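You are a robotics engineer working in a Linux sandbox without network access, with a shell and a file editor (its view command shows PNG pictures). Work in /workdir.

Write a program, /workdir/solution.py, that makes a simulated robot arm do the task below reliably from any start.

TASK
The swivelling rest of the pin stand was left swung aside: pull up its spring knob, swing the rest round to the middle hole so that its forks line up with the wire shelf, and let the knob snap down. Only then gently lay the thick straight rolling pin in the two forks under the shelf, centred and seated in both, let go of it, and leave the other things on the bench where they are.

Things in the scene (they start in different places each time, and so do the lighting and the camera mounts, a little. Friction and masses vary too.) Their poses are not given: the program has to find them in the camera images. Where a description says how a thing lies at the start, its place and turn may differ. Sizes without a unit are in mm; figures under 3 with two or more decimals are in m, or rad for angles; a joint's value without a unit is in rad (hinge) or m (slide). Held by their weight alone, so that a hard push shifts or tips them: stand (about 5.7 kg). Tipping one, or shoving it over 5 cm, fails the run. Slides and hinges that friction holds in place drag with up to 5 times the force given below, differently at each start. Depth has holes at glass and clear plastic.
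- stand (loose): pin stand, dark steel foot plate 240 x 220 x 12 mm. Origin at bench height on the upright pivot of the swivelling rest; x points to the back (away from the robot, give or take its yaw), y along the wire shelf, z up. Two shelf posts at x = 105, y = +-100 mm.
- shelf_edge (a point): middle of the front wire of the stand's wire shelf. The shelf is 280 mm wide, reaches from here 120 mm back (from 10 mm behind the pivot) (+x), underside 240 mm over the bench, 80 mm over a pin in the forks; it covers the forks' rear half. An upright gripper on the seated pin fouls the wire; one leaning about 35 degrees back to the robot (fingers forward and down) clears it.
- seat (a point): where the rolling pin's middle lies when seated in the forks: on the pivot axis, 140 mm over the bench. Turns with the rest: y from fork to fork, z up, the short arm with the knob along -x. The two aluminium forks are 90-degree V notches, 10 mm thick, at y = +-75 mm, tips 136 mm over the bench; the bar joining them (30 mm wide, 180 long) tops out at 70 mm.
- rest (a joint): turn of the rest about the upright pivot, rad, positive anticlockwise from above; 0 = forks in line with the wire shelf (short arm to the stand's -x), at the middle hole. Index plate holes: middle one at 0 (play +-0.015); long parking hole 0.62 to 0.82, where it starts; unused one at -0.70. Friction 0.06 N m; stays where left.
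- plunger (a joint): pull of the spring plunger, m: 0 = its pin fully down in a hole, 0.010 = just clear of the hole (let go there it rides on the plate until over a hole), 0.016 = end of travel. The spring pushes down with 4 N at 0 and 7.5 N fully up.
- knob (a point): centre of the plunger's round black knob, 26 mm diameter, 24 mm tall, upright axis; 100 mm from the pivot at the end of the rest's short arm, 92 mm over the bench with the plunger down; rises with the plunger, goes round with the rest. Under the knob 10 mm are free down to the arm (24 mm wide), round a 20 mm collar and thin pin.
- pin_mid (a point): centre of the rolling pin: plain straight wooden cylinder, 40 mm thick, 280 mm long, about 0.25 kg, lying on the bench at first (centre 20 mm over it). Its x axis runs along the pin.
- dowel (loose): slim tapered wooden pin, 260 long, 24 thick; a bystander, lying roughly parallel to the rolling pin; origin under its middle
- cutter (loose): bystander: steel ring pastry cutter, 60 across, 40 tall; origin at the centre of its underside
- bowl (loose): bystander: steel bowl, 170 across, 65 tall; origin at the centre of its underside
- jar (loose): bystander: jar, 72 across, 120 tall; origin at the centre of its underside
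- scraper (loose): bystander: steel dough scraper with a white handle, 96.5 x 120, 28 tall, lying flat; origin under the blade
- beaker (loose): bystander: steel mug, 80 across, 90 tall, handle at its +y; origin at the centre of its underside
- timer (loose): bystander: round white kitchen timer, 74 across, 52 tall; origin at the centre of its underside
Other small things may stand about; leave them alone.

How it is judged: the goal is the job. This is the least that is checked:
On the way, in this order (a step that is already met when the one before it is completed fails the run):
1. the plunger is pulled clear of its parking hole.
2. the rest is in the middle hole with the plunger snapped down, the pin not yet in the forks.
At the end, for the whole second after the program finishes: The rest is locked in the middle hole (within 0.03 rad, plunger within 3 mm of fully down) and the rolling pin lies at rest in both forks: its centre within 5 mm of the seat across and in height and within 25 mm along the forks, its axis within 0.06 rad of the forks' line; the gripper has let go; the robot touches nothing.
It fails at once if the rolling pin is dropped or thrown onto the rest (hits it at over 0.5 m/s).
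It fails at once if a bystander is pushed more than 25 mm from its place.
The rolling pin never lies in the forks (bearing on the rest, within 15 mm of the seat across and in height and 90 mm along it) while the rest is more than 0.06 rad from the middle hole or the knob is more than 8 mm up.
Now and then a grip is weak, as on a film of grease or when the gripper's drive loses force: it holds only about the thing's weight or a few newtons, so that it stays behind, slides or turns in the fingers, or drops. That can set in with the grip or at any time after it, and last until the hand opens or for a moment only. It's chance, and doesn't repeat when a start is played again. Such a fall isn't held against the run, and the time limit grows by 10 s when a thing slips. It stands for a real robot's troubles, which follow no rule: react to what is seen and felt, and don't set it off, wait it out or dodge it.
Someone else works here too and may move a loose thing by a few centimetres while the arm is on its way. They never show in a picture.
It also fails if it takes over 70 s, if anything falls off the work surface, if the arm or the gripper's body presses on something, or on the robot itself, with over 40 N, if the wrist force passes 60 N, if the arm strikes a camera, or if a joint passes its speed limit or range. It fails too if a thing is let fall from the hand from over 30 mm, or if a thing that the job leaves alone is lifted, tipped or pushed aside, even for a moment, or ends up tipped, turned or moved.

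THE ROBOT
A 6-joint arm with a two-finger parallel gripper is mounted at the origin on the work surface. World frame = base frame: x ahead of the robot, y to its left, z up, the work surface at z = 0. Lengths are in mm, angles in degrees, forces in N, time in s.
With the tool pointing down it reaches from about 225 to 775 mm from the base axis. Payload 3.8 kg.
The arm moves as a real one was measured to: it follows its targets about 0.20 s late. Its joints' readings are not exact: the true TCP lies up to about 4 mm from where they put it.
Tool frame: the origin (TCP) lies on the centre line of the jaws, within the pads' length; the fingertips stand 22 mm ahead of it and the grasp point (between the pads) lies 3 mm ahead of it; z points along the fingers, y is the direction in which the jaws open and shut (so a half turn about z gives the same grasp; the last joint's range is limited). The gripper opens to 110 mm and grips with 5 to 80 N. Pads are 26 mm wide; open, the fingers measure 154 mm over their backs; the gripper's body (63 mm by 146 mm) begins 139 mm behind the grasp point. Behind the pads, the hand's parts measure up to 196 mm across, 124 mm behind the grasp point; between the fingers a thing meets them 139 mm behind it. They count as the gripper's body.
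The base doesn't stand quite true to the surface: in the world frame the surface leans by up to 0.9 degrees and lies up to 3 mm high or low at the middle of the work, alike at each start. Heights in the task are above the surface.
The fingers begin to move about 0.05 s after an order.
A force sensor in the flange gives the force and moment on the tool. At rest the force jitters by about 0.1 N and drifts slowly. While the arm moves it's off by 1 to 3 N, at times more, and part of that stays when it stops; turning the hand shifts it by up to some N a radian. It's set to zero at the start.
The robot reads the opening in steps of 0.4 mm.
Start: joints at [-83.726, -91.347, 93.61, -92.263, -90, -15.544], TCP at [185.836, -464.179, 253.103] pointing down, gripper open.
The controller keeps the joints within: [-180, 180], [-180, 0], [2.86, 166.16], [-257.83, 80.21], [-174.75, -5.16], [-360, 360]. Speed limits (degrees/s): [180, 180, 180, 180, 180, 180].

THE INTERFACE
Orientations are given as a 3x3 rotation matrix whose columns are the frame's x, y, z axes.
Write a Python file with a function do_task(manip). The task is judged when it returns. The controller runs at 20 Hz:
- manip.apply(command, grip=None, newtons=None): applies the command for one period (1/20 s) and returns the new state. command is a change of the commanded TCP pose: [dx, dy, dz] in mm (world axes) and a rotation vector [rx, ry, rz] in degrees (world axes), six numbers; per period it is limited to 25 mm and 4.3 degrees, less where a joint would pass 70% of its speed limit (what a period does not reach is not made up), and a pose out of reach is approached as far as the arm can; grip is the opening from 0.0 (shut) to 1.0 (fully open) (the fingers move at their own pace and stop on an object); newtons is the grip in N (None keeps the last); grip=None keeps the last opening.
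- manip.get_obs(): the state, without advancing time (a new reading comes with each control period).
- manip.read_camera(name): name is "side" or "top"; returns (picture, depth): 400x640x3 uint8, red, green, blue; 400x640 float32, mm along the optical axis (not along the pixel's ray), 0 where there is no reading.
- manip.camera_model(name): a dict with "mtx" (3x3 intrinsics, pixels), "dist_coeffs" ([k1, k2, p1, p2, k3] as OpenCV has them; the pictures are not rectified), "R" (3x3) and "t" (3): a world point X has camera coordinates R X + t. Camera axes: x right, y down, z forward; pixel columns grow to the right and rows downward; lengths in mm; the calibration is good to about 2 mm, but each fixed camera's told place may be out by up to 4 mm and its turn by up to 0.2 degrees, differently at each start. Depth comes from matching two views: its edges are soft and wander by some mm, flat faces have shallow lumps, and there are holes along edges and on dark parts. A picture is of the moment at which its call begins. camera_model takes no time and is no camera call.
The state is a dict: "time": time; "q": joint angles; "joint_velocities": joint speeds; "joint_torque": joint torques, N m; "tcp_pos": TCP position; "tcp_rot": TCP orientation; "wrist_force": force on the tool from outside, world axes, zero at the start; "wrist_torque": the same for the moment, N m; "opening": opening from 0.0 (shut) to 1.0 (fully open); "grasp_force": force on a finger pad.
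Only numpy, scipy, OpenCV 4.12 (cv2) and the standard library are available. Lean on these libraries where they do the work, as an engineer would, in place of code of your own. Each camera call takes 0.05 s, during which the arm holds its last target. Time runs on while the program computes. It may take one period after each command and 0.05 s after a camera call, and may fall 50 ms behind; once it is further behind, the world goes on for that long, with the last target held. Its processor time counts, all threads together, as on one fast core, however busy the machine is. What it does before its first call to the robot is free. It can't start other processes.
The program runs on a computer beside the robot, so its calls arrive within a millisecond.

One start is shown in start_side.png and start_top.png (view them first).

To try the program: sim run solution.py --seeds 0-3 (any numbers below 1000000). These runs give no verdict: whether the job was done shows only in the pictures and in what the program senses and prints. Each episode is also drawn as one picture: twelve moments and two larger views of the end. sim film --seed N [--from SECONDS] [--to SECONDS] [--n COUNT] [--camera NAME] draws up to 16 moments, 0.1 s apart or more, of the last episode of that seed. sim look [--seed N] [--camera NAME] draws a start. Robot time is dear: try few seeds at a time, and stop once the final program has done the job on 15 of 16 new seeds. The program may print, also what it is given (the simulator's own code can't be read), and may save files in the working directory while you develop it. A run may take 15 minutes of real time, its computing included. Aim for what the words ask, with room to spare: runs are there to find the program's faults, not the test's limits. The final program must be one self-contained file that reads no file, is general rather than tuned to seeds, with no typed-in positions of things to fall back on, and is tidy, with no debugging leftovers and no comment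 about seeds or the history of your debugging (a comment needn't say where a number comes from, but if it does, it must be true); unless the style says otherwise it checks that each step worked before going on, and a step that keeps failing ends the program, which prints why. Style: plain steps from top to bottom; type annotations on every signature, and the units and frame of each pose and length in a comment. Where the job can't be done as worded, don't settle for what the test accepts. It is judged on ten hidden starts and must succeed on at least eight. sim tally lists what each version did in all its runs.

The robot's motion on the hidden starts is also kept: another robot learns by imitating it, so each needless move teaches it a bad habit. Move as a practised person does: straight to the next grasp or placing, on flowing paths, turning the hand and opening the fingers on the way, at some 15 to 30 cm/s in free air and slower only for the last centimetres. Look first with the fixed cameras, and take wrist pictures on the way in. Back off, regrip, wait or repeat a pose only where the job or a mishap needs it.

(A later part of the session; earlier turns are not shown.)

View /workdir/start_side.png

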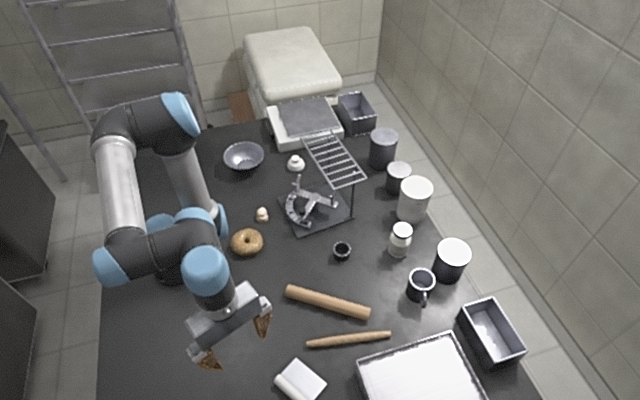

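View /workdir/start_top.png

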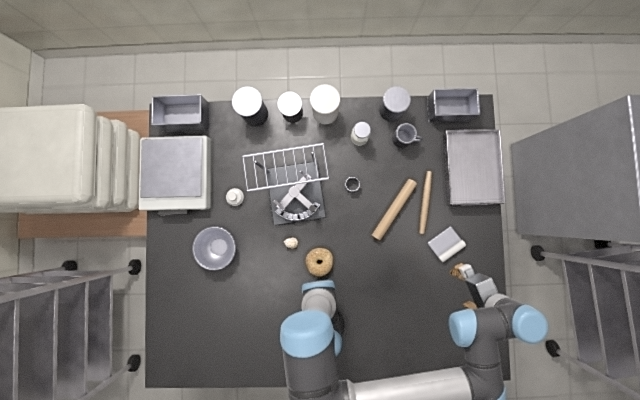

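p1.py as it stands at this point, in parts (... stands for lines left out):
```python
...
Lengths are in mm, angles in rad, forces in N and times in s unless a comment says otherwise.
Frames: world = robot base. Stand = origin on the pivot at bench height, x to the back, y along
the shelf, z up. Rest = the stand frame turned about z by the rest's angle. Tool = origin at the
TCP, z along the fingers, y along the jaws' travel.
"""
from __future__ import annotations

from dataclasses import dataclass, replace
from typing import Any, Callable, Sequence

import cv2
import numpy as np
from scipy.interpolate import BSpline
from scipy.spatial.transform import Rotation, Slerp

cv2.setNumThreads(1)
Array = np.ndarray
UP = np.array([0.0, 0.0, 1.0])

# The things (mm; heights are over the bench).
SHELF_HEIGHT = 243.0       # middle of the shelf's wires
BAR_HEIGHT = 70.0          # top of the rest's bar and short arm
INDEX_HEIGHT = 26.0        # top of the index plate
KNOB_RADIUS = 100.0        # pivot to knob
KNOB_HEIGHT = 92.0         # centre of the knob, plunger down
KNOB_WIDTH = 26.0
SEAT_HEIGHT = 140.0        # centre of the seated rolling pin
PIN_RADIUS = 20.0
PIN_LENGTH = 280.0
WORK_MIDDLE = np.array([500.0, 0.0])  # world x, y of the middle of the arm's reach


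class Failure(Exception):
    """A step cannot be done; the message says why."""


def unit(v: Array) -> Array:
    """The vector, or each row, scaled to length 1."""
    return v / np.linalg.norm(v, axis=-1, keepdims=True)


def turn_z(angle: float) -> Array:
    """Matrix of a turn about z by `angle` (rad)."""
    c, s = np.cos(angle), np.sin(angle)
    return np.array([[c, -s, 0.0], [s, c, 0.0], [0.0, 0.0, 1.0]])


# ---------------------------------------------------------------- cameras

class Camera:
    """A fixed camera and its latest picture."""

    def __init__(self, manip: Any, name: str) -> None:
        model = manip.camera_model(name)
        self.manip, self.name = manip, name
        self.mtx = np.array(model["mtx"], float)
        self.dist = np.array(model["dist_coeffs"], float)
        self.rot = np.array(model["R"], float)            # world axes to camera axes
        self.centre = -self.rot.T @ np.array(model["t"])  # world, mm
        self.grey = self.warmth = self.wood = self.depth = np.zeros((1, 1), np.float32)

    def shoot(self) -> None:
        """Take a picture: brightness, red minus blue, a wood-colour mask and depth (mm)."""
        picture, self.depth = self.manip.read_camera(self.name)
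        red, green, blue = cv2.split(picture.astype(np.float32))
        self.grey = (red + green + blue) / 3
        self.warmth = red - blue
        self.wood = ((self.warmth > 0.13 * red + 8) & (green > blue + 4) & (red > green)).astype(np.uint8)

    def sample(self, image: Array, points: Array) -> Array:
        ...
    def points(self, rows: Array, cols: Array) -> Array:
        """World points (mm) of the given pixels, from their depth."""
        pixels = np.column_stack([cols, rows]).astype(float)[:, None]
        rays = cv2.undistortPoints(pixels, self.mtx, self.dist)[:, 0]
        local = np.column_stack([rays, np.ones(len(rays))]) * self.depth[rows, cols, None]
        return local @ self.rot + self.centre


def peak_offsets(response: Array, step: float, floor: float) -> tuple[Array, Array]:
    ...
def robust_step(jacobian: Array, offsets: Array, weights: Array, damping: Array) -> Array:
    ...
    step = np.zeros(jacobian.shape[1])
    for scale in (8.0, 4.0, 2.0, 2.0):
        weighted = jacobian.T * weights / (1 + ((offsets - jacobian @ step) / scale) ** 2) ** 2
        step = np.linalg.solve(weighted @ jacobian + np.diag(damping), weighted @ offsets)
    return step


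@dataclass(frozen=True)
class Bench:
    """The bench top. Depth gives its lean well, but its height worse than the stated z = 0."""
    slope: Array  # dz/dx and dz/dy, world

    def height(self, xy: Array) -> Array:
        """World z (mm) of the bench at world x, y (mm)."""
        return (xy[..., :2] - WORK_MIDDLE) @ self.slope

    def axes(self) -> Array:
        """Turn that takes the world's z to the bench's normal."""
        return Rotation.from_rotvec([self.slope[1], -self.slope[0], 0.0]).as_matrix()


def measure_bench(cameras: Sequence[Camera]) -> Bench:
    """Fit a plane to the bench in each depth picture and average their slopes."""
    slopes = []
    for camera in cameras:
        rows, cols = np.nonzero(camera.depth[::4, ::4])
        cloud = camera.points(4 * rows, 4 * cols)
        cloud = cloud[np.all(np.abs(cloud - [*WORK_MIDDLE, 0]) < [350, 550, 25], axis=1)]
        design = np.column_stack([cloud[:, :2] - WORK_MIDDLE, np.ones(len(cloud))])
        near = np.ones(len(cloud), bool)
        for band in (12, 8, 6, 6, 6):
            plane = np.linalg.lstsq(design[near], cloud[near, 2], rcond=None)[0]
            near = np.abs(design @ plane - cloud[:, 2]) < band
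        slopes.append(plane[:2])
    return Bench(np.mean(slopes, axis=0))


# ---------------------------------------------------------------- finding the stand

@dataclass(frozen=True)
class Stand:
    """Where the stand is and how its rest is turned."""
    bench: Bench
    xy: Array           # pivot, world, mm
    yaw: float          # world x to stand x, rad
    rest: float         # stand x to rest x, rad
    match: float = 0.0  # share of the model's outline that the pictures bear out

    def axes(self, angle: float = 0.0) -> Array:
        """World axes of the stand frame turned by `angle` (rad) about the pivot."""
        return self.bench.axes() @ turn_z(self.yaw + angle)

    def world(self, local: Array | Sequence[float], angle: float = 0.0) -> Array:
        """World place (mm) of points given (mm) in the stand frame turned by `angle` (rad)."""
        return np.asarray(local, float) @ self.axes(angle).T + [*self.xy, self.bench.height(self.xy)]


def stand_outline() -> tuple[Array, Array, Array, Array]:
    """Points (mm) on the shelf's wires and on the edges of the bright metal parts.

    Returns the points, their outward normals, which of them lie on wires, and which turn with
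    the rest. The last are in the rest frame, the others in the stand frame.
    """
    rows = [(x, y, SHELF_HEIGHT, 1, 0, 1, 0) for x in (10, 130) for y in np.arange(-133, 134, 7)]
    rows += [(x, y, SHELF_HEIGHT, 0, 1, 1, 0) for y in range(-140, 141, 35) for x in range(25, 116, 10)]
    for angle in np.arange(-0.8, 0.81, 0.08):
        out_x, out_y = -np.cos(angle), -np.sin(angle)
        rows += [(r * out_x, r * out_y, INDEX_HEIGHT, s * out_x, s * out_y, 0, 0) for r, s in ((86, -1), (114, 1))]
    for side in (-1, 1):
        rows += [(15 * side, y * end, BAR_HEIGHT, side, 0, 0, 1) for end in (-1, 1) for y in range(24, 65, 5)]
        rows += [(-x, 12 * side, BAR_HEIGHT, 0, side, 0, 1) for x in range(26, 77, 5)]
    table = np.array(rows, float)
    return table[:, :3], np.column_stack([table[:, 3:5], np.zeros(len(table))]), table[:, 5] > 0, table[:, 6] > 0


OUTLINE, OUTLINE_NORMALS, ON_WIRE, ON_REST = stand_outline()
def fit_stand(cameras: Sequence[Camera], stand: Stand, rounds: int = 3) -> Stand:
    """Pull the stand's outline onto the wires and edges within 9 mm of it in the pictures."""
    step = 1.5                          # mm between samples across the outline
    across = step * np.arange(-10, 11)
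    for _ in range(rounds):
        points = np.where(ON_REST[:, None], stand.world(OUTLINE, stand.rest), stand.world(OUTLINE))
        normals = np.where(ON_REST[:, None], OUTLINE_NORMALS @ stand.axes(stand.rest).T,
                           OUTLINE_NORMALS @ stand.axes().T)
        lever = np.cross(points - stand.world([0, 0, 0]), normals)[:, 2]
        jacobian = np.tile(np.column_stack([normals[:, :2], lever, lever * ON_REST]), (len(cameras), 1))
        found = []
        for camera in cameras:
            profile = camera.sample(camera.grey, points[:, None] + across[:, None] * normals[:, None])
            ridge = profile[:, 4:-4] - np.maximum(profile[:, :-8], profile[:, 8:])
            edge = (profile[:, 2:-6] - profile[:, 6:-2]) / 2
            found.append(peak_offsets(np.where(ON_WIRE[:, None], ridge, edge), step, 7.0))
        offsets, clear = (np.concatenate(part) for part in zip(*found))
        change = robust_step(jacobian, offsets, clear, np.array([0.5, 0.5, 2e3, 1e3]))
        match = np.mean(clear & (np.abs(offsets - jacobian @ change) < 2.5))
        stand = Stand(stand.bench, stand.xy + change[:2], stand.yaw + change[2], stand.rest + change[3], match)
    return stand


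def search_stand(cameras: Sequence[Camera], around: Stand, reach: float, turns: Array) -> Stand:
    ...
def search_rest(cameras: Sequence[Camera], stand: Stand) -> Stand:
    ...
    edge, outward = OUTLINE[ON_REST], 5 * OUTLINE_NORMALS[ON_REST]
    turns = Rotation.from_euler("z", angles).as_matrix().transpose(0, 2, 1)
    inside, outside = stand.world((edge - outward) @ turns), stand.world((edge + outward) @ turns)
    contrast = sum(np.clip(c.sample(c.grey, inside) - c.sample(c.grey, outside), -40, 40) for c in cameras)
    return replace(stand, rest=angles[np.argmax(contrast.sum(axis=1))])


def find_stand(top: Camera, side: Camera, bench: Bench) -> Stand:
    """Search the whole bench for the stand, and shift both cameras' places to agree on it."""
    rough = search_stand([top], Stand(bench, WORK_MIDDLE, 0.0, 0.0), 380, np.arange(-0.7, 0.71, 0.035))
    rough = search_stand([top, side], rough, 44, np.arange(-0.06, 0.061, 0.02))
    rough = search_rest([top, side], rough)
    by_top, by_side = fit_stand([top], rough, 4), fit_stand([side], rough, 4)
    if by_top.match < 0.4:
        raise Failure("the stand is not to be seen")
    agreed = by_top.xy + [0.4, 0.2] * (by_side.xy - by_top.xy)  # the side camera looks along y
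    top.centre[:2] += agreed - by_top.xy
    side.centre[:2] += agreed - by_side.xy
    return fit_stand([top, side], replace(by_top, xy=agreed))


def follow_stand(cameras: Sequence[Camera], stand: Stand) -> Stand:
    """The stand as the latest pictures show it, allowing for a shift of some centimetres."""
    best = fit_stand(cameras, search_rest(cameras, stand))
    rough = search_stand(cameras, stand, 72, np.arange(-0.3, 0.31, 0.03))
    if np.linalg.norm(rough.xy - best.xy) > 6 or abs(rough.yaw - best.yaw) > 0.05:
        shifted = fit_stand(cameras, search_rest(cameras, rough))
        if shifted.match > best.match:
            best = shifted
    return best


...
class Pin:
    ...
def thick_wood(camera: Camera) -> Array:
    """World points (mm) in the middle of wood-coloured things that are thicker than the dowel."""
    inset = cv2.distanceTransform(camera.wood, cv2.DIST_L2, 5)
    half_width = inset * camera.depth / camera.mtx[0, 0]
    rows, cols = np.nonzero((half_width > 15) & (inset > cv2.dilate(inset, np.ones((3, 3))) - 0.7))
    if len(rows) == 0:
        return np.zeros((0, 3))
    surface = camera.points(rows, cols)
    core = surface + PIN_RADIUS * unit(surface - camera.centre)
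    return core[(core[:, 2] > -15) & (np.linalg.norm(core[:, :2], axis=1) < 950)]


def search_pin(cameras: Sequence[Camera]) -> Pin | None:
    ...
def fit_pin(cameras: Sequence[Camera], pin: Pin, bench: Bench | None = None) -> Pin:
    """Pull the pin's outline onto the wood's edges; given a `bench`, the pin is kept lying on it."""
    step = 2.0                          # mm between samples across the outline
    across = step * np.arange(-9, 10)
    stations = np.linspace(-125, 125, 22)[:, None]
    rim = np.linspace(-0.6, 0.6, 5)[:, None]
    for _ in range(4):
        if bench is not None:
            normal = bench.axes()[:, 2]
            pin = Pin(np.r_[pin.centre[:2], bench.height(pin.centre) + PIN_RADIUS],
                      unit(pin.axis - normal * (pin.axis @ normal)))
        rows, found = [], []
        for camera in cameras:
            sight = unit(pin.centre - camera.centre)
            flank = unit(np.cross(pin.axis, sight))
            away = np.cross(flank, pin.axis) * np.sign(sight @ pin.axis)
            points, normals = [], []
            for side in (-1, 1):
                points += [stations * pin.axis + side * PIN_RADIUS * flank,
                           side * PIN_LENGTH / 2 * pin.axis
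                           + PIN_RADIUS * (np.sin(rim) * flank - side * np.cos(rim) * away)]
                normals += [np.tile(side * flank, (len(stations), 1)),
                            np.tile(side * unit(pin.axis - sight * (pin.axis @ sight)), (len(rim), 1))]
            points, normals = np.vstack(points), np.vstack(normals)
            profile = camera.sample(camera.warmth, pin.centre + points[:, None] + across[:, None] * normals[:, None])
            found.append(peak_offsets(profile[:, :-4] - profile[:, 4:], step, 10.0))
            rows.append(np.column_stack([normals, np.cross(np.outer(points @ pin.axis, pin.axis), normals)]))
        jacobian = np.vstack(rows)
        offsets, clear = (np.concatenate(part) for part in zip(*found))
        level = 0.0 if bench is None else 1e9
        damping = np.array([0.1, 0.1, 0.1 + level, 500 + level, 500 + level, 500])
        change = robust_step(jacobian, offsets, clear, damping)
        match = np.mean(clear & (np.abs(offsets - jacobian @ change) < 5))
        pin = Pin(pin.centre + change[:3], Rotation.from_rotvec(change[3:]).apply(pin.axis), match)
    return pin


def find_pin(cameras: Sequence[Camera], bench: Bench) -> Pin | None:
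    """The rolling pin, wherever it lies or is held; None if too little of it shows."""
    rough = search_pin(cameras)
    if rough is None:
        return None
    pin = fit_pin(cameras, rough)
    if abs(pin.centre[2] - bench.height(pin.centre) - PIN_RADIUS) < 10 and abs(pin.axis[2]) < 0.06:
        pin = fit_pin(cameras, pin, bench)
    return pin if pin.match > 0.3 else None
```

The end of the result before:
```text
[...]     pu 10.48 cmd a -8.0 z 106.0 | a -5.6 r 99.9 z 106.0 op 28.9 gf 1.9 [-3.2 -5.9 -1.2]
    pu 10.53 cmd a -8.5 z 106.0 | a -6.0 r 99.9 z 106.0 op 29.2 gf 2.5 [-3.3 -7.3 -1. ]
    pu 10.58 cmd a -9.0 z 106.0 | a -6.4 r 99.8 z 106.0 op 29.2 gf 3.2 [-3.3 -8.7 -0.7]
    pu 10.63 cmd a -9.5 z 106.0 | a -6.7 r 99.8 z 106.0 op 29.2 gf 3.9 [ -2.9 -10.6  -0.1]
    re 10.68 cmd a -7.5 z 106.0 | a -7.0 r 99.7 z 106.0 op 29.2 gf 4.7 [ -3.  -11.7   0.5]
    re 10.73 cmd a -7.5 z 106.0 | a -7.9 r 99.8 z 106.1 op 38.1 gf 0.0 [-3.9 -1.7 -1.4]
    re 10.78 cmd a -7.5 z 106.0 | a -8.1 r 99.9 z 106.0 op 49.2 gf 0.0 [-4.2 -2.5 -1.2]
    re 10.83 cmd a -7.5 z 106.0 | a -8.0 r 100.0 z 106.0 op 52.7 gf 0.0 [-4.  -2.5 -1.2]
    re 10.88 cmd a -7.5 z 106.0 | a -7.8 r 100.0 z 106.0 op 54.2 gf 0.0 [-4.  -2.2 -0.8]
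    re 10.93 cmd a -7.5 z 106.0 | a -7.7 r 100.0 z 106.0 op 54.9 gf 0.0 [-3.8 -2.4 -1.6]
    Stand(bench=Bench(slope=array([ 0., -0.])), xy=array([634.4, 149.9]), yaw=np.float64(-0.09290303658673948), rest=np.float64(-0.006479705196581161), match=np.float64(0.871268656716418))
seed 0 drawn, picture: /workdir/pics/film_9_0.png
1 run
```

```bash
cd /workdir; sim film --seed 0 --from 4 --to 11 --n 4 --camera side
```

View /workdir/pics/film_9_0.png

```text
picture: /workdir/pics/part_0_0.png
```

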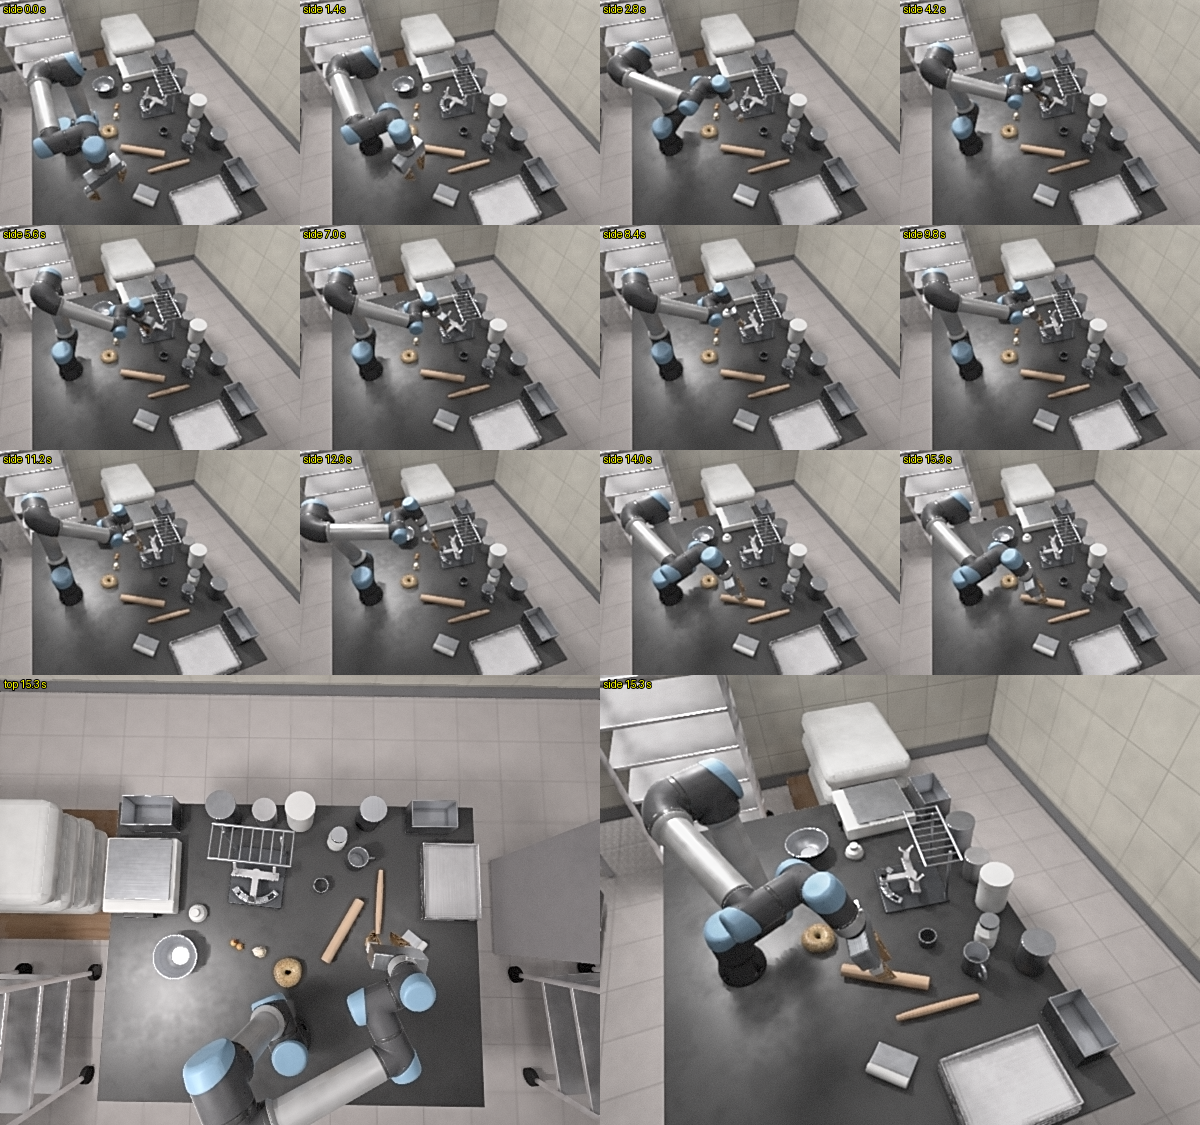

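```bash
cd /workdir; python3 - <<'E'
s=open('p1.py').read()
def rep(a,b):
    global s
    assert s.count(a)==1,a
    s=s.replace(a,b)
rep("from dataclasses import","import copy\nfrom collections import deque\nfrom dataclasses import")
rep("Rotation, Slerp","Rotation")
rep('''

class Failure(Exception):
    """A step cannot be done; the message says why."""
''','''
# The robot and its moves.
PERIOD = 0.05              # s, control period
FULL_OPENING = 110.0       # mm
GRASP_POINT = 3.0          # mm from the TCP along tool z
CRUISE = 280.0             # mm/s in free air
ACCELERATION = 700.0       # mm/s^2
TURN_LEVER = 230.0         # mm of travel that a turn of the hand by 1 rad counts as
HOVER = 75.0               # mm short of a grasp, along tool z, where the target is checked again
CARRY_HEIGHT = 185.0       # mm over the bench: above forks and bystanders, below the shelf
KNOB_LEAN = np.radians(22)   # keeps the gripper's body clear of the shelf at the knob
SEAT_LEAN = np.radians(40)   # the same at the forks
KNOB_OPENING = 54.0        # mm
KNOB_PULL = 14.5           # mm: between just clear of the hole and the end of travel
PIN_REACH = 10.0           # mm from the TCP to the pin's axis; keeps the fingertips off the bench
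TRIES = 5                  # attempts at a step before giving up


class Mishap(Exception):
    """An attempt went wrong in a way that another attempt may put right."""


class Failure(Exception):
    """The job cannot be done; the message says why."""
''')
rep('''# ---------------------------------------------------------------- cameras
''','''@dataclass(frozen=True)
class Pose:
    """A pose of the tool frame."""
    pos: Array  # TCP, world, mm
    rot: Array  # columns: the tool's axes in the world

    def back(self, distance: float) -> Pose:
        """This pose drawn back along the fingers by `distance` (mm)."""
        return Pose(self.pos - distance * self.rot[:, 2], self.rot)

    def shifted(self, offset: Array) -> Pose:
        """This pose moved by `offset` (world, mm)."""
        return Pose(self.pos + offset, self.rot)

    def turn_to(self, other: Pose) -> Array:
        """Rotation vector (world, rad) from this pose to the other."""
        return Rotation.from_matrix(other.rot @ self.rot.T).as_rotvec()

    def near(self, other: Pose, distance: float, angle: float) -> bool:
        """Whether the other pose is within `distance` (mm) and `angle` (rad)."""
        return bool(np.linalg.norm(other.pos - self.pos) < distance and np.linalg.norm(self.turn_to(other)) < angle)


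def hand_axes(fingers: Array, jaws: Array, like: Pose) -> Array:
    """Tool axes from the fingers' and jaws' world directions, the way round that is nearer `like`."""
    if np.cross(jaws, fingers)[:2] @ like.rot[:2, 0] < 0:
        jaws = -jaws
    return np.column_stack([np.cross(jaws, fingers), jaws, fingers])


# ---------------------------------------------------------------- cameras
''')
rep('''np.zeros((1, 1), np.float32)
''','''np.zeros((1, 1), np.float32)
        self.depth_scale = 1.0
        self.hand = Pose(np.zeros(3), np.eye(3))          # where the tool was in the picture
''')
rep('''        picture, self.depth = self''','''        state = self.manip.get_obs()
        self.hand = Pose(np.array(state["tcp_pos"]), np.array(state["tcp_rot"]))
        picture, self.depth = self''')
rep('''        self.wood = ((self.warmth > 0.13 * red + 8) & (green > blue + 4) & (red > green)).astype(np.uint8)
''','''        unblurred = self.warmth > 0.45 * cv2.dilate(self.warmth, np.ones((7, 7), np.uint8))
        self.wood = (unblurred & (self.warmth > 0.13 * red + 8) & (green > blue + 4) & (red > green)).astype(np.uint8)

    def riding_with_hand(self, hand: Pose) -> Camera:
        """This view as if the tool, and what it holds, had been at `hand` in the picture."""
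        turn = hand.rot @ self.hand.rot.T
        moved = copy.copy(self)
        moved.rot, moved.centre = self.rot @ turn.T, hand.pos + turn @ (self.centre - self.hand.pos)
        return moved
''')
rep("* self.depth[rows, cols, None]","* self.depth[rows, cols, None] * self.depth_scale")
rep('''"""Fit a plane to the bench in each depth picture and average their slopes."""''','''"""Fit a plane to the bench in each depth picture, and scale each depth to put it at z = 0."""''')
rep('''        slopes.append(plane[:2])
''','''        slopes.append(plane[:2])
        camera.depth_scale *= camera.centre[2] / (camera.centre[2] - plane[2])
''')
rep('''        change = robust_step(jacobian, offsets, clear, np.array([0.5''','''        # Seen at a slant, the sides of the metal parts blur into their top edges.
        trust = np.concatenate([np.where(ON_WIRE, 1.0, c.rot[2, 2] ** 6) for c in cameras])
        change = robust_step(jacobian, offsets, clear * trust, np.array([0.5''')
rep("np.arange(-0.7, 0.71, 0.035))","np.arange(-0.6, 0.61, 0.05))")
rep("WORK_MIDDLE, 0.0, 0.0), 380","WORK_MIDDLE, 0.0, 0.0), 400")
rep('''    best = fit_stand(cameras, search_rest(cameras, stand))
''','''    best = fit_stand(cameras, stand)
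''')
rep('''        shifted = fit_stand(cameras, search_rest(cameras, rough))
        if shifted.match > best.match:
            best = shifted
    return best
''','''        shifted = fit_stand(cameras, rough)
        if shifted.match > best.match + 0.03:
            best = shifted
    moved = np.linalg.norm(best.xy - stand.xy) > 2 or abs(best.yaw - stand.yaw) > 0.015
    return replace(best, rest=stand.rest) if moved and best.match > 0.25 else stand
''')
rep("half_width > 15","half_width > 16")
rep("500 + level, 500 + level, 500])","3e4 + level, 3e4 + level, 500])")
rep("abs(pin.axis[2]) < 0.06","abs(pin.axis[2]) < 0.08")
open('p1b.py','w').write(s)
E
cat > p2.py <<'E'


def free_grip(top: Camera, pin: Pin) -> tuple[float, float]:
    """Where along the pin (mm from its centre) the fingers have room, and how far to open (mm)."""
    rows, cols = np.nonzero(top.depth[::2, ::2])
    cloud = top.points(2 * rows, 2 * cols) - pin.centre
    along, across = cloud @ pin.axis, np.abs(cloud @ unit(np.cross(UP, pin.axis)))
    beside = (cloud[:, 2] > -7) & (cloud[:, 2] < 110) & (across > PIN_RADIUS + 14)
    offsets = np.array([0.0, 20.0, -20.0, 40.0, -40.0])
    room = np.array([np.sort(np.r_[across[beside & (np.abs(along - o) < 22)], 54, 54])[1] for o in offsets])
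    best = np.argmax(room - 0.1 * np.abs(offsets))
    return offsets[best], float(np.clip(2 * (room[best] - 21), 54, 66))


class Scene:
    """What the cameras have shown of the bench, the stand and the rolling pin."""

    def __init__(self, manip: Any) -> None:
        self.cameras = (Camera(manip, "top"), Camera(manip, "side"))
        self.shoot()
        self.bench = measure_bench(self.cameras)
        self.stand = find_stand(*self.cameras, self.bench)

    def shoot(self) -> None:
        """Take a picture with each camera."""
        for camera in self.cameras:
            camera.shoot()

    def look_at_stand(self) -> Stand:
        """Take pictures and bring the stand's place up to date."""
        self.shoot()
        self.stand = follow_stand(self.cameras, self.stand)
        return self.stand

    def look_at_pin(self) -> Pin | None:
        """Take pictures and find the rolling pin in them."""
        self.shoot()
        return find_pin(self.cameras, self.bench)


# ---------------------------------------------------------------- the arm

def plan_path(poses: Sequence[Pose], start_speed: float, end_speed: float) -> list[Pose]:
    """One pose per period along a curve from the first pose to the last that rounds the others.

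    Speeds are in mm/s. Turns are blended as heading, roll and pitch, so a held pin stays level.
    """
    down = np.diag([1.0, -1.0, -1.0])
    angles = Rotation.from_matrix([p.rot @ down for p in poses]).as_euler("ZXY")
    control = np.column_stack([[p.pos for p in poses], TURN_LEVER * np.unwrap(angles, axis=0)])
    degree = min(2, len(poses) - 1)
    knots = np.r_[np.zeros(degree), np.linspace(0, 1, len(poses) - degree + 1), np.ones(degree)]
    curve = BSpline(knots, control, degree)(np.linspace(0, 1, 200))
    legs = np.diff(curve, axis=0)
    lengths = np.linalg.norm(legs, axis=1) + 1e-6
    run = np.r_[0, np.cumsum(lengths)]
    bend = np.linalg.norm(np.diff(legs / lengths[:, None], axis=0), axis=1) / lengths[1:]
    limit = np.r_[start_speed ** 2, np.minimum(CRUISE ** 2, 2 * ACCELERATION / (bend + 1e-9)), end_speed ** 2]
    speed = np.sqrt(np.min(limit + 2 * ACCELERATION * np.abs(run[:, None] - run), axis=1))
    times = np.r_[0, np.cumsum(2 * lengths / (speed[1:] + speed[:-1]))]
    ticks = np.linspace(0, times[-1], int(np.ceil(times[-1] / PERIOD)) + 1)[1:]
    path = np.column_stack([np.interp(ticks, times, column) for column in curve.T])
    turns = Rotation.from_euler("ZXY", path[:, 3:] / TURN_LEVER).as_matrix() @ down
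    return [Pose(pos, rot) for pos, rot in zip(path[:, :3], turns)]


class Arm:
    """The arm and gripper, steered by absolute poses."""

    def __init__(self, manip: Any) -> None:
        self.manip = manip
        self.state = manip.get_obs()
        self.target = self.pose()   # the commanded pose
        self.home = self.target
        self.speed = 0.0            # mm/s at which the last glide ended
        self.forces = deque([self.force()], maxlen=6)

    def pose(self) -> Pose:
        """The measured pose."""
        return Pose(np.array(self.state["tcp_pos"]), np.array(self.state["tcp_rot"]))

    def force(self) -> Array:
        """The force on the tool (world, N); it drifts, so only its changes mean much."""
        return np.array(self.state["wrist_force"])

    def opening(self) -> float:
        """The gap between the pads (mm)."""
        return FULL_OPENING * self.state["opening"]

    def step(self, pose: Pose, opening: float | None = None, newtons: float | None = None) -> None:
        """Command `pose`, and if given an `opening` (mm) and grip (N), for one period."""
        shift, turn = pose.pos - self.target.pos, self.target.turn_to(pose)
        share = 1 / max(1.0, np.linalg.norm(shift) / 24, np.linalg.norm(turn) / np.radians(4.2))
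        grip = None if opening is None else opening / FULL_OPENING
        self.state = self.manip.apply(share * np.r_[shift, np.degrees(turn)], grip, newtons)
        self.target = Pose(self.target.pos + share * shift,
                           Rotation.from_rotvec(share * turn).as_matrix() @ self.target.rot)
        self.forces.append(self.force())
        self.speed = 0.0

    def hold(self, seconds: float, opening: float | None = None, newtons: float | None = None) -> None:
        """Keep the commanded pose for a while."""
        for _ in range(round(seconds / PERIOD)):
            self.step(self.target, opening, newtons)

    def glide(self, poses: Sequence[Pose], opening: float | None = None, end_speed: float = 0.0,
              holding: bool = False) -> None:
        """Move to the last pose, rounding the others; stop on a bump, or on losing the held pin."""
        self.forces.clear()
        for pose in plan_path([self.target, *poses], self.speed, end_speed):
            self.step(pose, opening)
            self.mind_bump()
            if holding:
                self.mind_pin()
        self.speed = end_speed

    def settle(self) -> None:
        """Wait for the arm to catch up, and make good what the controller's limits left undone."""
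        goal = self.target
        for _ in range(10):
            self.step(goal)
            self.mind_bump()
            if self.pose().near(goal, 1.0, 0.01):
                return
        self.target = self.pose()
        self.glide([goal])
        self.hold(0.25)

    def mind_bump(self) -> None:
        """On a sudden force, give way to it and raise a Mishap."""
        jolt = self.forces[-1] - self.forces[0]
        if np.linalg.norm(jolt) > 12:
            clear = self.pose().shifted(4 * unit(jolt))
            for _ in range(5):
                self.step(clear)
            raise Mishap(f"the hand bumped into something with {np.linalg.norm(jolt):.0f} N")

    def mind_pin(self) -> None:
        """Raise a Mishap if the fingers have closed further than the rolling pin allows."""
        if self.opening() < 2 * PIN_RADIUS - 12:
            raise Mishap("the rolling pin slipped out of the fingers")

    def grip(self, width: float, newtons: float) -> None:
        """Close on a thing `width` (mm) wide, softly at first; raise a Mishap if it is not there."""
        self.hold(0.1, 0.0, 10)
        for _ in range(12):
            before = self.opening()
            self.hold(PERIOD)
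            if before - self.opening() < 0.5:
                break
        self.hold(0.1, 0.0, newtons)
        if not width - 8 < self.opening() < width + 4:
            raise Mishap(f"the fingers closed to {self.opening():.0f} mm on a thing {width:.0f} mm wide")


def approach(arm: Arm, via: Sequence[Pose], goal: Pose, opening: float, aim: Callable[[Pose], Pose]) -> None:
    """Bring the fingers round a thing. `aim` looks again and corrects `goal` if the thing was moved."""
    arm.glide([*via, goal.back(HOVER + 50), goal.back(HOVER)], opening, end_speed=150)
    for _ in range(TRIES):
        planned, goal = goal, aim(goal)
        if goal.near(planned, 8, 0.1):
            break
        arm.speed = 0.0
        arm.glide([goal.back(HOVER)])
    arm.glide([goal.back(40), goal.back(8)], end_speed=40)
    if not aim(goal).near(goal, 8, 0.15):
        raise Mishap("the thing was moved just as the hand came to it")
    arm.glide([goal])
    arm.settle()


def keep_trying(name: str, attempt: Callable[[], None], recover: Callable[[], None]) -> None:
    """Run `attempt` until it ends without a Mishap, with `recover` before each new try."""
    for number in range(TRIES):
        try:
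            if number > 0:
                recover()
            attempt()
            return
        except Mishap as mishap:
            print(f"{name}: {mishap}")
    raise Failure(f"{name} went wrong {TRIES} times")


# ---------------------------------------------------------------- locking the rest

def knob_pose(stand: Stand, angle: float, lift: float, like: Pose) -> Pose:
    """The grasp on the knob with the rest at `angle` (rad) and the knob up by `lift` (mm).

    The jaws lie along the knob's arc. They take the knob a little high, clear of the arm below it.
    """
    axes = stand.axes(angle)
    rot = hand_axes(axes @ [np.sin(KNOB_LEAN), 0, -np.cos(KNOB_LEAN)], axes[:, 1], like)
    return Pose(stand.world([-KNOB_RADIUS, 0, KNOB_HEIGHT + 6 + lift], angle), rot).back(GRASP_POINT)


def hand_angle(stand: Stand, pose: Pose) -> float:
    """The rest's angle (rad) at which the knob would be between the pads of a hand at `pose`."""
    local = (pose.back(-GRASP_POINT).pos - stand.world([0, 0, 0])) @ stand.axes()
    return float(np.arctan2(-local[1], -local[0]))


def reach_knob(arm: Arm, scene: Scene) -> None:
    """Bring the open fingers round the knob."""
    def aim(goal: Pose) -> Pose:
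        stand = scene.look_at_stand()
        return knob_pose(stand, stand.rest, 0, goal)

    approach(arm, [], knob_pose(scene.stand, scene.stand.rest, 0, arm.target), KNOB_OPENING, aim)


def pull_knob(arm: Arm, stand: Stand) -> None:
    """Grip the knob and pull it up; its spring must then be felt."""
    unloaded = np.mean(list(arm.forces)[-3:], axis=0)
    arm.grip(KNOB_WIDTH, 25)
    for lift in np.linspace(0, KNOB_PULL, 7)[1:]:
        arm.step(knob_pose(stand, stand.rest, lift, arm.target))
    arm.hold(0.2)
    pull = (unloaded - arm.force())[2]
    if pull < 4 or arm.opening() < KNOB_WIDTH - 8:
        raise Mishap(f"the knob did not come up with the fingers (pull {pull:.1f} N)")


def swing_rest(arm: Arm, stand: Stand, end: float) -> None:
    """Carry the raised knob along its arc to the angle `end` (rad), giving way along the radius."""
    start_force = arm.force()
    give = 0.0  # mm towards the pivot
    count = round((0.5 + 1.1 * abs(end - stand.rest)) / PERIOD)
    for t in np.linspace(0, 1, count + 1)[1:]:
        angle = stand.rest + (end - stand.rest) * t * t * (3 - 2 * t)
        axes = stand.axes(angle)
        radial, drag, _ = (arm.force() - start_force) @ axes
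        if abs(drag) > 12:
            raise Mishap("the rest does not swing: the plunger is in a hole")
        give += 0.025 * (radial - np.clip(radial, -3, 3))
        arm.step(knob_pose(stand, angle, KNOB_PULL, arm.target).shifted(give * axes[:, 0]))
    arm.hold(0.15)


def feel_for_hole(arm: Arm, stand: Stand) -> None:
    """Let the plunger ride on the plate and nudge the knob on until it snaps down and stops the rest."""
    arm.hold(0.2, KNOB_WIDTH + 3)
    unloaded = arm.force()
    angle, lift = hand_angle(stand, arm.target), KNOB_PULL
    for direction in (-1, 1):
        while direction * angle < 0.18:
            angle += direction * 0.18 * PERIOD
            lift = max(lift - 1.0, 4.0)
            arm.step(knob_pose(stand, angle, lift, arm.target))
            if direction * (arm.force() - unloaded) @ stand.axes(angle)[:, 1] > 8:
                arm.step(arm.pose(), KNOB_OPENING)
                return
    raise Mishap("the plunger found no hole")


def lock_rest(arm: Arm, scene: Scene) -> None:
    """One attempt at taking the rest from where it is to the middle hole."""
    pull_knob(arm, scene.stand)
    swing_rest(arm, scene.stand, 0.07)
    feel_for_hole(arm, scene.stand)
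    scene.shoot()
    rest = fit_stand(scene.cameras, search_rest(scene.cameras, scene.stand)).rest
    if abs(rest) > 0.08:
        raise Mishap(f"the rest stopped {rest:.2f} rad from the middle hole")
    scene.stand = replace(scene.stand, rest=0.0)


def leave_knob(arm: Arm, scene: Scene) -> None:
    """After a mishap: let go, draw back, and see how the rest stands now."""
    arm.step(arm.pose(), KNOB_OPENING)
    arm.hold(0.15)
    if arm.target.pos[2] < KNOB_HEIGHT + HOVER:
        arm.glide([arm.target.back(HOVER + 20)])
        arm.hold(0.2)
    stand = scene.look_at_stand()
    scene.stand = replace(stand, rest=fit_stand(scene.cameras, search_rest(scene.cameras, stand)).rest)


def turn_and_lock_rest(arm: Arm, scene: Scene) -> None:
    """One attempt at the whole of the first half of the job."""
    reach_knob(arm, scene)
    lock_rest(arm, scene)


# ---------------------------------------------------------------- moving the rolling pin

def in_stand_frame(stand: Stand, point: Array) -> Array:
    """A world point (mm) in the stand frame."""
    return (point - stand.world([0, 0, 0])) @ stand.axes()


def round_the_shelf(stand: Stand, start: Pose, end: Pose) -> Pose:
    """A pose half way from `start` to `end`, at carrying height and well in front of the shelf."""
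    x, y, _ = in_stand_frame(stand, (start.pos + end.pos) / 2)
    down = np.diag([1.0, -1.0, -1.0])
    angles = Rotation.from_matrix([start.rot @ down, end.rot @ down]).as_euler("ZXY")
    rot = Rotation.from_euler("ZXY", np.unwrap(angles, axis=0).mean(axis=0)).as_matrix() @ down
    return Pose(stand.world([min(x, -150), y, CARRY_HEIGHT + PIN_REACH]), rot)


def pin_grasp(stand: Stand, pin: Pin, offset: float, like: Pose) -> Pose:
    """The grasp `offset` (mm) along the pin from its centre: upright, or leaning if it is on the rest."""
    x, y, z = in_stand_frame(stand, pin.centre)
    lean = SEAT_LEAN if abs(x) < 110 and abs(y) < 200 and z > 60 else 0.0
    fingers = stand.axes() @ [np.sin(lean), 0, -np.cos(lean)]
    jaws = unit(np.cross(fingers, pin.axis))
    rot = hand_axes(unit(fingers - pin.axis * (fingers @ pin.axis)), jaws, like)
    return Pose(pin.centre + offset * pin.axis, rot).back(PIN_REACH)


def pick_pin(arm: Arm, scene: Scene, pin: Pin) -> Pin:
    """Go to the pin and grip it. Returns the pin in the tool frame."""
    offset, opening = free_grip(scene.cameras[0], pin)

    def aim(goal: Pose) -> Pose:
        nonlocal pin
        seen = scene.look_at_pin()
        if seen is not None:
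            seen = replace(seen, axis=seen.axis * np.sign(seen.axis @ pin.axis))
            if np.linalg.norm(seen.centre - pin.centre) > 4 or seen.axis @ pin.axis < np.cos(0.04):
                pin = seen
        return pin_grasp(scene.stand, pin, offset, goal)

    goal = pin_grasp(scene.stand, pin, offset, arm.target)
    via = [arm.target.back(d) for d in (25, 80) if arm.target.pos[2] < CARRY_HEIGHT - 55]
    if np.linalg.norm((goal.pos - arm.target.pos)[:2]) > 200:
        via.append(round_the_shelf(scene.stand, arm.target, goal))
    approach(arm, via, goal, opening, aim)
    arm.grip(2 * PIN_RADIUS, 45)
    centre = (pin.centre - arm.target.pos) @ arm.target.rot
    return Pin(centre * [1, 0, 1], np.array([1.0, 0.0, 0.0]))


def seat_pose(stand: Stand, held: Pin, ahead: float, above: float, like: Pose) -> Pose:
    """The pose that holds the pin (`held`, tool frame) `ahead` of the seat and `above` it (mm)."""
    axes = stand.axes()
    lean = hand_axes(axes @ [np.sin(SEAT_LEAN), 0, -np.cos(SEAT_LEAN)],
                     axes @ [np.cos(SEAT_LEAN), 0, np.sin(SEAT_LEAN)], like)
    rot = lean @ Rotation.from_euler("y", np.arctan(held.axis[2] / held.axis[0])).as_matrix()
    return Pose(stand.world([-ahead, 0, SEAT_HEIGHT + above]) - rot @ held.centre, rot)


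def see_held_pin(scene: Scene, held: Pin) -> Pin:
    """The pin in the tool frame as the latest pictures show it, `held` being what is expected."""
    hand = scene.cameras[0].hand
    views = [camera.riding_with_hand(hand) for camera in scene.cameras]
    expected = fit_pin(views, Pin(hand.pos + hand.rot @ held.centre, hand.rot @ held.axis))
    found = find_pin(views, scene.bench)
    pin = found if found is not None and found.match > expected.match + 0.05 else expected
    centre, axis = (pin.centre - hand.pos) @ hand.rot, pin.axis @ hand.rot
    if pin.match < 0.3 or abs(centre[1]) > 12:
        return held
    return Pin(centre, axis if abs(axis @ held.axis) < np.cos(0.05) else held.axis)


def lower_until_felt(arm: Arm, depth: float) -> None:
    """Go slowly down by at most `depth` (mm) until the held pin bears on something, and let go."""
    unloaded = np.mean(list(arm.forces)[-3:], axis=0)
    for _ in range(round(depth / (16 * PERIOD))):
        arm.step(arm.target.shifted(-16 * PERIOD * UP))
        arm.mind_pin()
        if (arm.force() - unloaded)[2] > 3.5:
            touch = arm.pose()
            for opening in (38, 41, 44, 48, 54, 60, 60):
                arm.step(touch, opening, 10)
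            return
    raise Mishap("the rolling pin met nothing to lie on")


def carry_pin(arm: Arm, scene: Scene, held: Pin) -> Pin:
    """Bring the pin in front of the forks. Returns it in the tool frame as it is then seen."""
    start = arm.target
    goal = seat_pose(scene.stand, held, 85, CARRY_HEIGHT - SEAT_HEIGHT, start)
    rise = max(CARRY_HEIGHT + PIN_REACH - start.pos[2], 10) / -start.rot[2, 2]
    via = [start.back(0.3 * rise), start.back(rise)]
    if np.linalg.norm((goal.pos - start.pos)[:2]) > 200:
        via.append(round_the_shelf(scene.stand, start, goal))
    arm.glide([*via, goal], end_speed=60, holding=True)
    for _ in range(TRIES):
        arm.hold(PERIOD)
        scene.look_at_stand()
        held = see_held_pin(scene, held)
        if abs(held.centre[0]) > 52 or abs(held.axis[2]) > 0.5:
            put_pin_back(arm, scene, held, start)
            raise Mishap("the rolling pin had shifted too far in the fingers and was laid down")
        planned, goal = goal, seat_pose(scene.stand, held, 85, CARRY_HEIGHT - SEAT_HEIGHT, goal)
        if goal.near(planned, 15, 0.1):
            break
        arm.glide([goal], holding=True)
    return held


def put_pin_back(arm: Arm, scene: Scene, held: Pin, grasp: Pose) -> None:
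    """Lay the pin (`held`, tool frame) level on the spot from which it was taken with `grasp`."""
    rot = grasp.rot @ Rotation.from_euler("y", np.arctan(held.axis[2] / held.axis[0])).as_matrix()
    spot = Pose(grasp.back(-PIN_REACH).pos - rot @ held.centre, rot)
    high = spot.shifted((CARRY_HEIGHT - PIN_RADIUS) * UP)
    arm.glide([round_the_shelf(scene.stand, arm.target, high), high, spot.shifted(60 * UP), spot.shifted(12 * UP)],
              holding=True)
    arm.hold(0.25)
    lower_until_felt(arm, 28)


def lay_pin(arm: Arm, scene: Scene, held: Pin) -> None:
    """Take the pin (`held`, tool frame) in under the shelf, lower it into the forks and draw back."""
    stand = scene.stand
    arm.glide([seat_pose(stand, held, ahead, above, arm.target) for ahead, above in ((30, 38), (0, 28), (0, 11))],
              holding=True)
    if np.linalg.norm(scene.look_at_stand().xy - stand.xy) > 6:
        raise Mishap("the stand was moved just as the pin came to it")
    arm.hold(0.1)
    lower_until_felt(arm, 26)
    arm.glide([arm.target.back(110)])


def check_seated(scene: Scene) -> None:
    """Raise a Mishap unless the pictures show the pin lying centred in the forks."""
    pin = scene.look_at_pin()
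    if pin is None:
        raise Mishap("the rolling pin is not to be seen in the forks")
    stand = follow_stand(scene.cameras, scene.stand)
    across, along, height = in_stand_frame(stand, pin.centre) - [0, 0, SEAT_HEIGHT]
    skew = np.arccos(min(abs(pin.axis @ stand.axes()[:, 1]), 1.0))
    if abs(across) > 6 or abs(along) > 18 or abs(height) > 12 or skew > 0.1:
        raise Mishap(f"the rolling pin lies off the seat by {across:.0f}, {along:.0f}, {height:.0f} mm")


def place_pin(arm: Arm, scene: Scene) -> None:
    """One attempt at the second half of the job, starting from the latest pictures."""
    if 2 * PIN_RADIUS - 8 < arm.opening() < 2 * PIN_RADIUS + 1 and arm.state["grasp_force"] > 2:
        held = Pin(np.array([0, 0, PIN_REACH]), np.array([1.0, 0.0, 0.0]))  # still held after a mishap
    else:
        pin = find_pin(scene.cameras, scene.bench)
        if pin is None:
            arm.glide([arm.target.back(60), round_the_shelf(scene.stand, arm.target, arm.home), arm.home])
            raise Mishap("the rolling pin is not to be seen; the arm has moved out of the view")
        held = pick_pin(arm, scene, pin)
    lay_pin(arm, scene, carry_pin(arm, scene, held))
    check_seated(scene)


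def regain_pin(arm: Arm, scene: Scene) -> None:
    """After a mishap: unless the pin is still held, draw back and watch until it lies still."""
    if 2 * PIN_RADIUS - 8 < arm.opening() < 2 * PIN_RADIUS + 1 and arm.state["grasp_force"] > 2:
        return
    rise = (CARRY_HEIGHT - 45 - arm.target.pos[2]) / -arm.target.rot[2, 2]
    arm.hold(0.15, 60)
    if in_stand_frame(scene.stand, arm.target.pos)[0] > -60:
        rise = max(rise, 80)
    if rise > 5:
        arm.glide([arm.target.back(rise)])
    before = scene.look_at_pin()
    for _ in range(15):
        arm.hold(0.2)
        pin = scene.look_at_pin()
        if pin is None or (before is not None and np.linalg.norm(pin.centre - before.centre) < 2):
            break
        before = pin
    scene.stand = follow_stand(scene.cameras, scene.stand)


def do_task(manip: Any) -> None:
    """Look, lock the rest in its middle hole, then lay the rolling pin in its forks."""
    try:
        scene = Scene(manip)
        arm = Arm(manip)
        keep_trying("Locking the rest", lambda: turn_and_lock_rest(arm, scene), lambda: leave_knob(arm, scene))
        keep_trying("Placing the pin", lambda: place_pin(arm, scene), lambda: regain_pin(arm, scene))
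        print("The rest is locked and the rolling pin lies in its forks.")
    except Failure as failure:
        print(f"Stopped: {failure}.")
E
cat p1b.py p2.py > solution.py
cat > dbg_tail.py <<'E'


# ======== development harness
import pickle, time as _t, hashlib
np.set_printoptions(precision=2,suppress=True,linewidth=200)
_real=do_task
class W:
    def __init__(s,m): s.m=m;s.log=[];s.shots=[];s.ev=[]
    def get_obs(s): return s.m.get_obs()
    def camera_model(s,n): return s.m.camera_model(n)
    def read_camera(s,n):
        o=s.m.get_obs();r=s.m.read_camera(n);s.shots.append((n,o,r));return r
    def apply(s,c,g=None,n=None):
        c,g,n=INJECT(s,c,g,n)
        o=s.m.apply(c,g,n);s.log.append((c,g,n,o));return o
INJECT=lambda s,c,g,n:(c,g,n)
_w=None
def say(*a): print('%5.2f'%_w.m.get_obs()['time'],*a)
def trace(name,fmt=None):
    f=globals()[name]
    def g(*a,**k):
        if not fmt: _w.ev.append((name,len(_w.log)))
        r=f(*a,**k)
        if fmt: say(name,fmt(r,*a))
        return r
    globals()[name]=g
fs=lambda s:'%s yaw %.3f rest %.3f m %.2f'%(s.xy,s.yaw,s.rest,s.match)
fp=lambda p:'None' if p is None else '%s %s m %.2f'%(p.centre,p.axis*100,p.match)
_fit=fit_stand
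trace('find_stand',lambda r,*a:fs(r))
trace('follow_stand',lambda r,c,s:('same; fit '+fs(_fit(c,s,1))) if r is s else 'MOVED '+fs(r))
trace('find_pin',lambda r,*a:fp(r))
trace('see_held_pin',lambda r,*a:fp(r))
trace('free_grip',lambda r,*a:r)
for n in 'reach_knob pull_knob swing_rest feel_for_hole pick_pin carry_pin lay_pin lower_until_felt check_seated leave_knob regain_pin put_pin_back'.split(): trace(n)
trace('feel_for_hole',lambda r,arm,s:'hand angle %.3f'%hand_angle(s,arm.pose()))
_cs=check_seated
def check_seated(scene):
    try:_cs(scene)
    finally:
        p=find_pin.__closure__[0].cell_contents(scene.cameras,scene.bench) if False else search_pin(scene.cameras)
        if p is not None:
            p=fit_pin(scene.cameras,p);q=_fit(scene.cameras,scene.stand);say('FINAL',in_stand_frame(scene.stand,p.centre)-[0,0,140],p.axis@scene.stand.axes(),'m %.2f rest %.3f'%(p.match,q.rest));_w.stand=(scene.stand.xy,scene.stand.yaw)
_lp=lower_until_felt
def lower_until_felt(arm,d):
    z=arm.target.pos[2];_lp(arm,d);say('touch at %.1f over seat'%(11-z+arm.target.pos[2]))
def do_task(m):
    global _w
    _w=W(m);_w.stand=None
    try:_real(_w)
    finally:
        h=hashlib.md5(np.asarray(m.camera_model('top')['t']).tobytes()).hexdigest()[:6];print('log',h)
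        pickle.dump(dict(log=_w.log,shots=_w.shots,ev=_w.ev,stand=_w.stand,models={n:m.camera_model(n) for n in('top','side')}),open(f'/workdir/d/r_{h}.pkl','wb'))
E
cat solution.py dbg_tail.py > dbg.py; sim run dbg.py --seeds 0-1
```

```text
seed 0: ran (18.46 s, 0.21 s of it while the program computed)
  peaks (forces smoothed over 0.04 s; joint_speed as a share of its limit): {'wrist_N': 11.16, 'joint_speed': 0.43}
  printed:
     0.25 find_stand [634.28 149.84] yaw -0.093 rest 0.783 m 0.85
     3.20 follow_stand same; fit [634.29 149.85] yaw -0.093 rest 0.781 m 0.83
     3.75 follow_stand same; fit [634.25 149.87] yaw -0.093 rest 0.780 m 0.79
     7.75 feel_for_hole hand angle -0.072
     7.85 find_pin [ 420.69 -197.58   19.8 ] [ 86.57 -50.05   0.37] m 0.99
     7.85 free_grip (np.float64(0.0), 66.0)
    10.05 find_pin [ 421.24 -196.54   19.8 ] [ 86.42 -50.31   0.37] m 0.69
    10.60 find_pin [ 421.28 -196.8    19.8 ] [-86.18  50.72  -0.37] m 0.65
    14.15 follow_stand same; fit [634.35 150.1 ] yaw -0.095 rest -0.012 m 0.81
    14.15 find_pin [540.42 140.45 183.01] [ -4.3  -99.91   0.43] m 0.76
    14.15 see_held_pin [2.86 1.87 8.27] [100.   0.   0.] m 0.00
    15.05 follow_stand same; fit [634.4  150.15] yaw -0.095 rest 0.004 m 0.76
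    16.20 touch at 2.8 over seat
    17.10 find_pin [633.98 149.84 140.34] [-11.55 -99.33   0.43] m 0.95
    17.10 follow_stand same; fit [634.36 150.15] yaw -0.095 rest 0.001 m 0.78
    17.10 FINAL [ 0.26 -0.06 -0.1 ] [-0.02 -1.    0.  ] m 0.95 rest 0.002
    The rest is locked and the rolling pin lies in its forks.
    log d5b1f3
seed 1: stopped at 23.50 s: the program stopped with an error, or used up its computing time (23.5 s, 0.2 s of it while the program computed)
  peaks (forces smoothed over 0.04 s; joint_speed as a share of its limit): {'wrist_N': 12.38, 'joint_speed': 0.4}
  printed:
    Traceback (most recent call last):
      File "/workdir/dbg.py", line 952, in do_task
        pickle.dump(dict(log=_w.log,shots=_w.shots,ev=_w.ev,stand=_w.stand,models={n:m.camera_model(n) for n in('top','side')}),open(f'/workdir/d/r_{h}.pkl','wb'))
        ~~~~~~~~~~~^^^^^^^^^^^^^^^^^^^^^^^^^^^^^^^^^^^^^^^^^^^^^^^^^^^^^^^^^^^^^^^^^^^^^^^^^^^^^^^^^^^^^^^^^^^^^^^^^^^^^^^^^^^^^^^^^^^^^^^^^^^^^^^^^^^^^^^^^^^^^^^^
    OSError: [Errno 27] File too large
     0.30 find_stand [558.15 283.34] yaw 0.329 rest 0.690 m 0.72
     3.40 follow_stand same; fit [558.14 283.41] yaw 0.328 rest 0.690 m 0.69
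     3.95 follow_stand same; fit [558.14 283.36] yaw 0.328 rest 0.689 m 0.71
     7.60 feel_for_hole hand angle -0.029
     7.70 find_pin [ 461.85 -331.28   19.71] [  4.33 -99.91  -0.03] m 0.98
     7.70 free_grip (np.float64(0.0), 66.0)
    10.85 find_pin [ 461.91 -330.94   19.71] [-4.32 99.91  0.03] m 0.64
    11.40 find_pin [ 459.91 -330.48   32.92] [-2.67 99.89 -3.81] m 0.60
    Placing the pin: the thing was moved just as the hand came to it
    12.45 find_pin [ 460.42 -329.99   29.9 ] [  3.36 -99.94   1.16] m 0.67
    12.75 find_pin [ 460.44 -330.64   30.17] [  3.43 -99.94   0.43] m 0.68
    12.75 follow_stand same; fit [557.2  283.08] yaw 0.326 rest -0.006 m 0.72
    12.75 find_pin [ 460.44 -330.64   30.17] [  3.43 -99.94   0.43] m 0.68
    12.75 free_grip (np.float64(40.0), 66.0)
    13.40 find_pin [ 461.83 -329.95   19.71] [  4.37 -99.9   -0.03] m 0.69
    13.80 find_pin [ 462.04 -331.08   19.71] [-4.12 99.91  0.03] m 0.64
    14.50 find_pin [ 459.37 -271.74   19.73] [  4.7  -99.89  -0.03] m 0.56
    Placing the pin: the thing was moved just as the hand came to it
    15.55 find_pin [ 461.86 -328.53   19.71] [-4.22 99.91  0.03] m 0.69
    15.85 find_pin [ 462.03 -330.81   19.71] [  4.17 -99.91  -0.03] m 0.68
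    16.15 find_pin [ 461.91 -329.98   19.71] [  4.16 -99.91  -0.03] m 0.71
    16.15 follow_stand same; fit [557.19 283.09] yaw 0.326 rest -0.006 m 0.72
    16.15 find_pin [ 461.91 -329.98   19.71] [  4.16 -99.91  -0.03] m 0.71
    16.15 free_grip (np.float64(0.0), 66.0)
    16.80 find_pin [ 461.63 -325.05   19.71] [  4.33 -99.91  -0.03] m 0.69
    17.35 find_pin [ 460.01 -329.45   31.61] [-2.99 99.87 -4.09] m 0.60
    Placing the pin: the thing was moved just as the hand came to it
    18.40 find_pin [ 461.84 -330.51   19.71] [-4.31 99.91  0.03] m 0.66
    18.70 find_pin [ 460.37 -329.73   30.4 ] [-3.22 99.94 -1.58] m 0.69
    19.00 find_pin [ 461.85 -331.07   19.71] [-4.21 99.91  0.03] m 0.67
    19.30 find_pin [ 460.52 -330.21   30.09] [-3.27 99.94 -1.36] m 0.69
    19.60 find_pin [ 461.95 -331.42   19.71] [  4.17 -99.91  -0.03] m 0.67
    19.90 find_pin [ 462.01 -330.95   19.71] [  4.19 -99.91  -0.03] m 0.68
    19.90 follow_stand same; fit [557.19 283.1 ] yaw 0.326 rest -0.006 m 0.71
    19.90 find_pin [ 462.01 -330.95   19.71] [  4.19 -99.91  -0.03] m 0.68
    19.90 free_grip (np.float64(20.0), 66.0)
    20.50 find_pin [ 461.69 -329.02   19.71] [  4.31 -99.91  -0.03] m 0.71
    21.05 find_pin [ 460.47 -272.67    3.23] [-5.25 99.76 -4.44] m 0.56
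    Placing the pin: the thing was moved just as the hand came to it
    22.10 find_pin [ 461.99 -332.21   19.71] [  4.14 -99.91  -0.03] m 0.68
    22.40 find_pin [ 461.9  -330.34   19.71] [-4.19 99.91  0.03] m 0.69
    22.40 follow_stand same; fit [557.2  283.07] yaw 0.326 rest -0.007 m 0.72
    22.40 find_pin [ 461.9  -330.34   19.71] [-4.19 99.91  0.03] m 0.69
    22.40 free_grip (np.float64(0.0), 62.32570922026932)
    22.95 find_pin [ 461.6  -325.07   19.71] [  4.25 -99.91  -0.03] m 0.65
    23.50 find_pin [ 460.17 -329.99   29.77] [-3.   99.85 -4.66] m 0.59
    Placing the pin: the thing was moved just as the hand came to it
    Stopped: Placing the pin went wrong 5 times.
    log 8361b2
seed 0 drawn, picture: /workdir/pics/film_11_0.png
seed 1 drawn, picture: /workdir/pics/film_11_1.png
2 run
```

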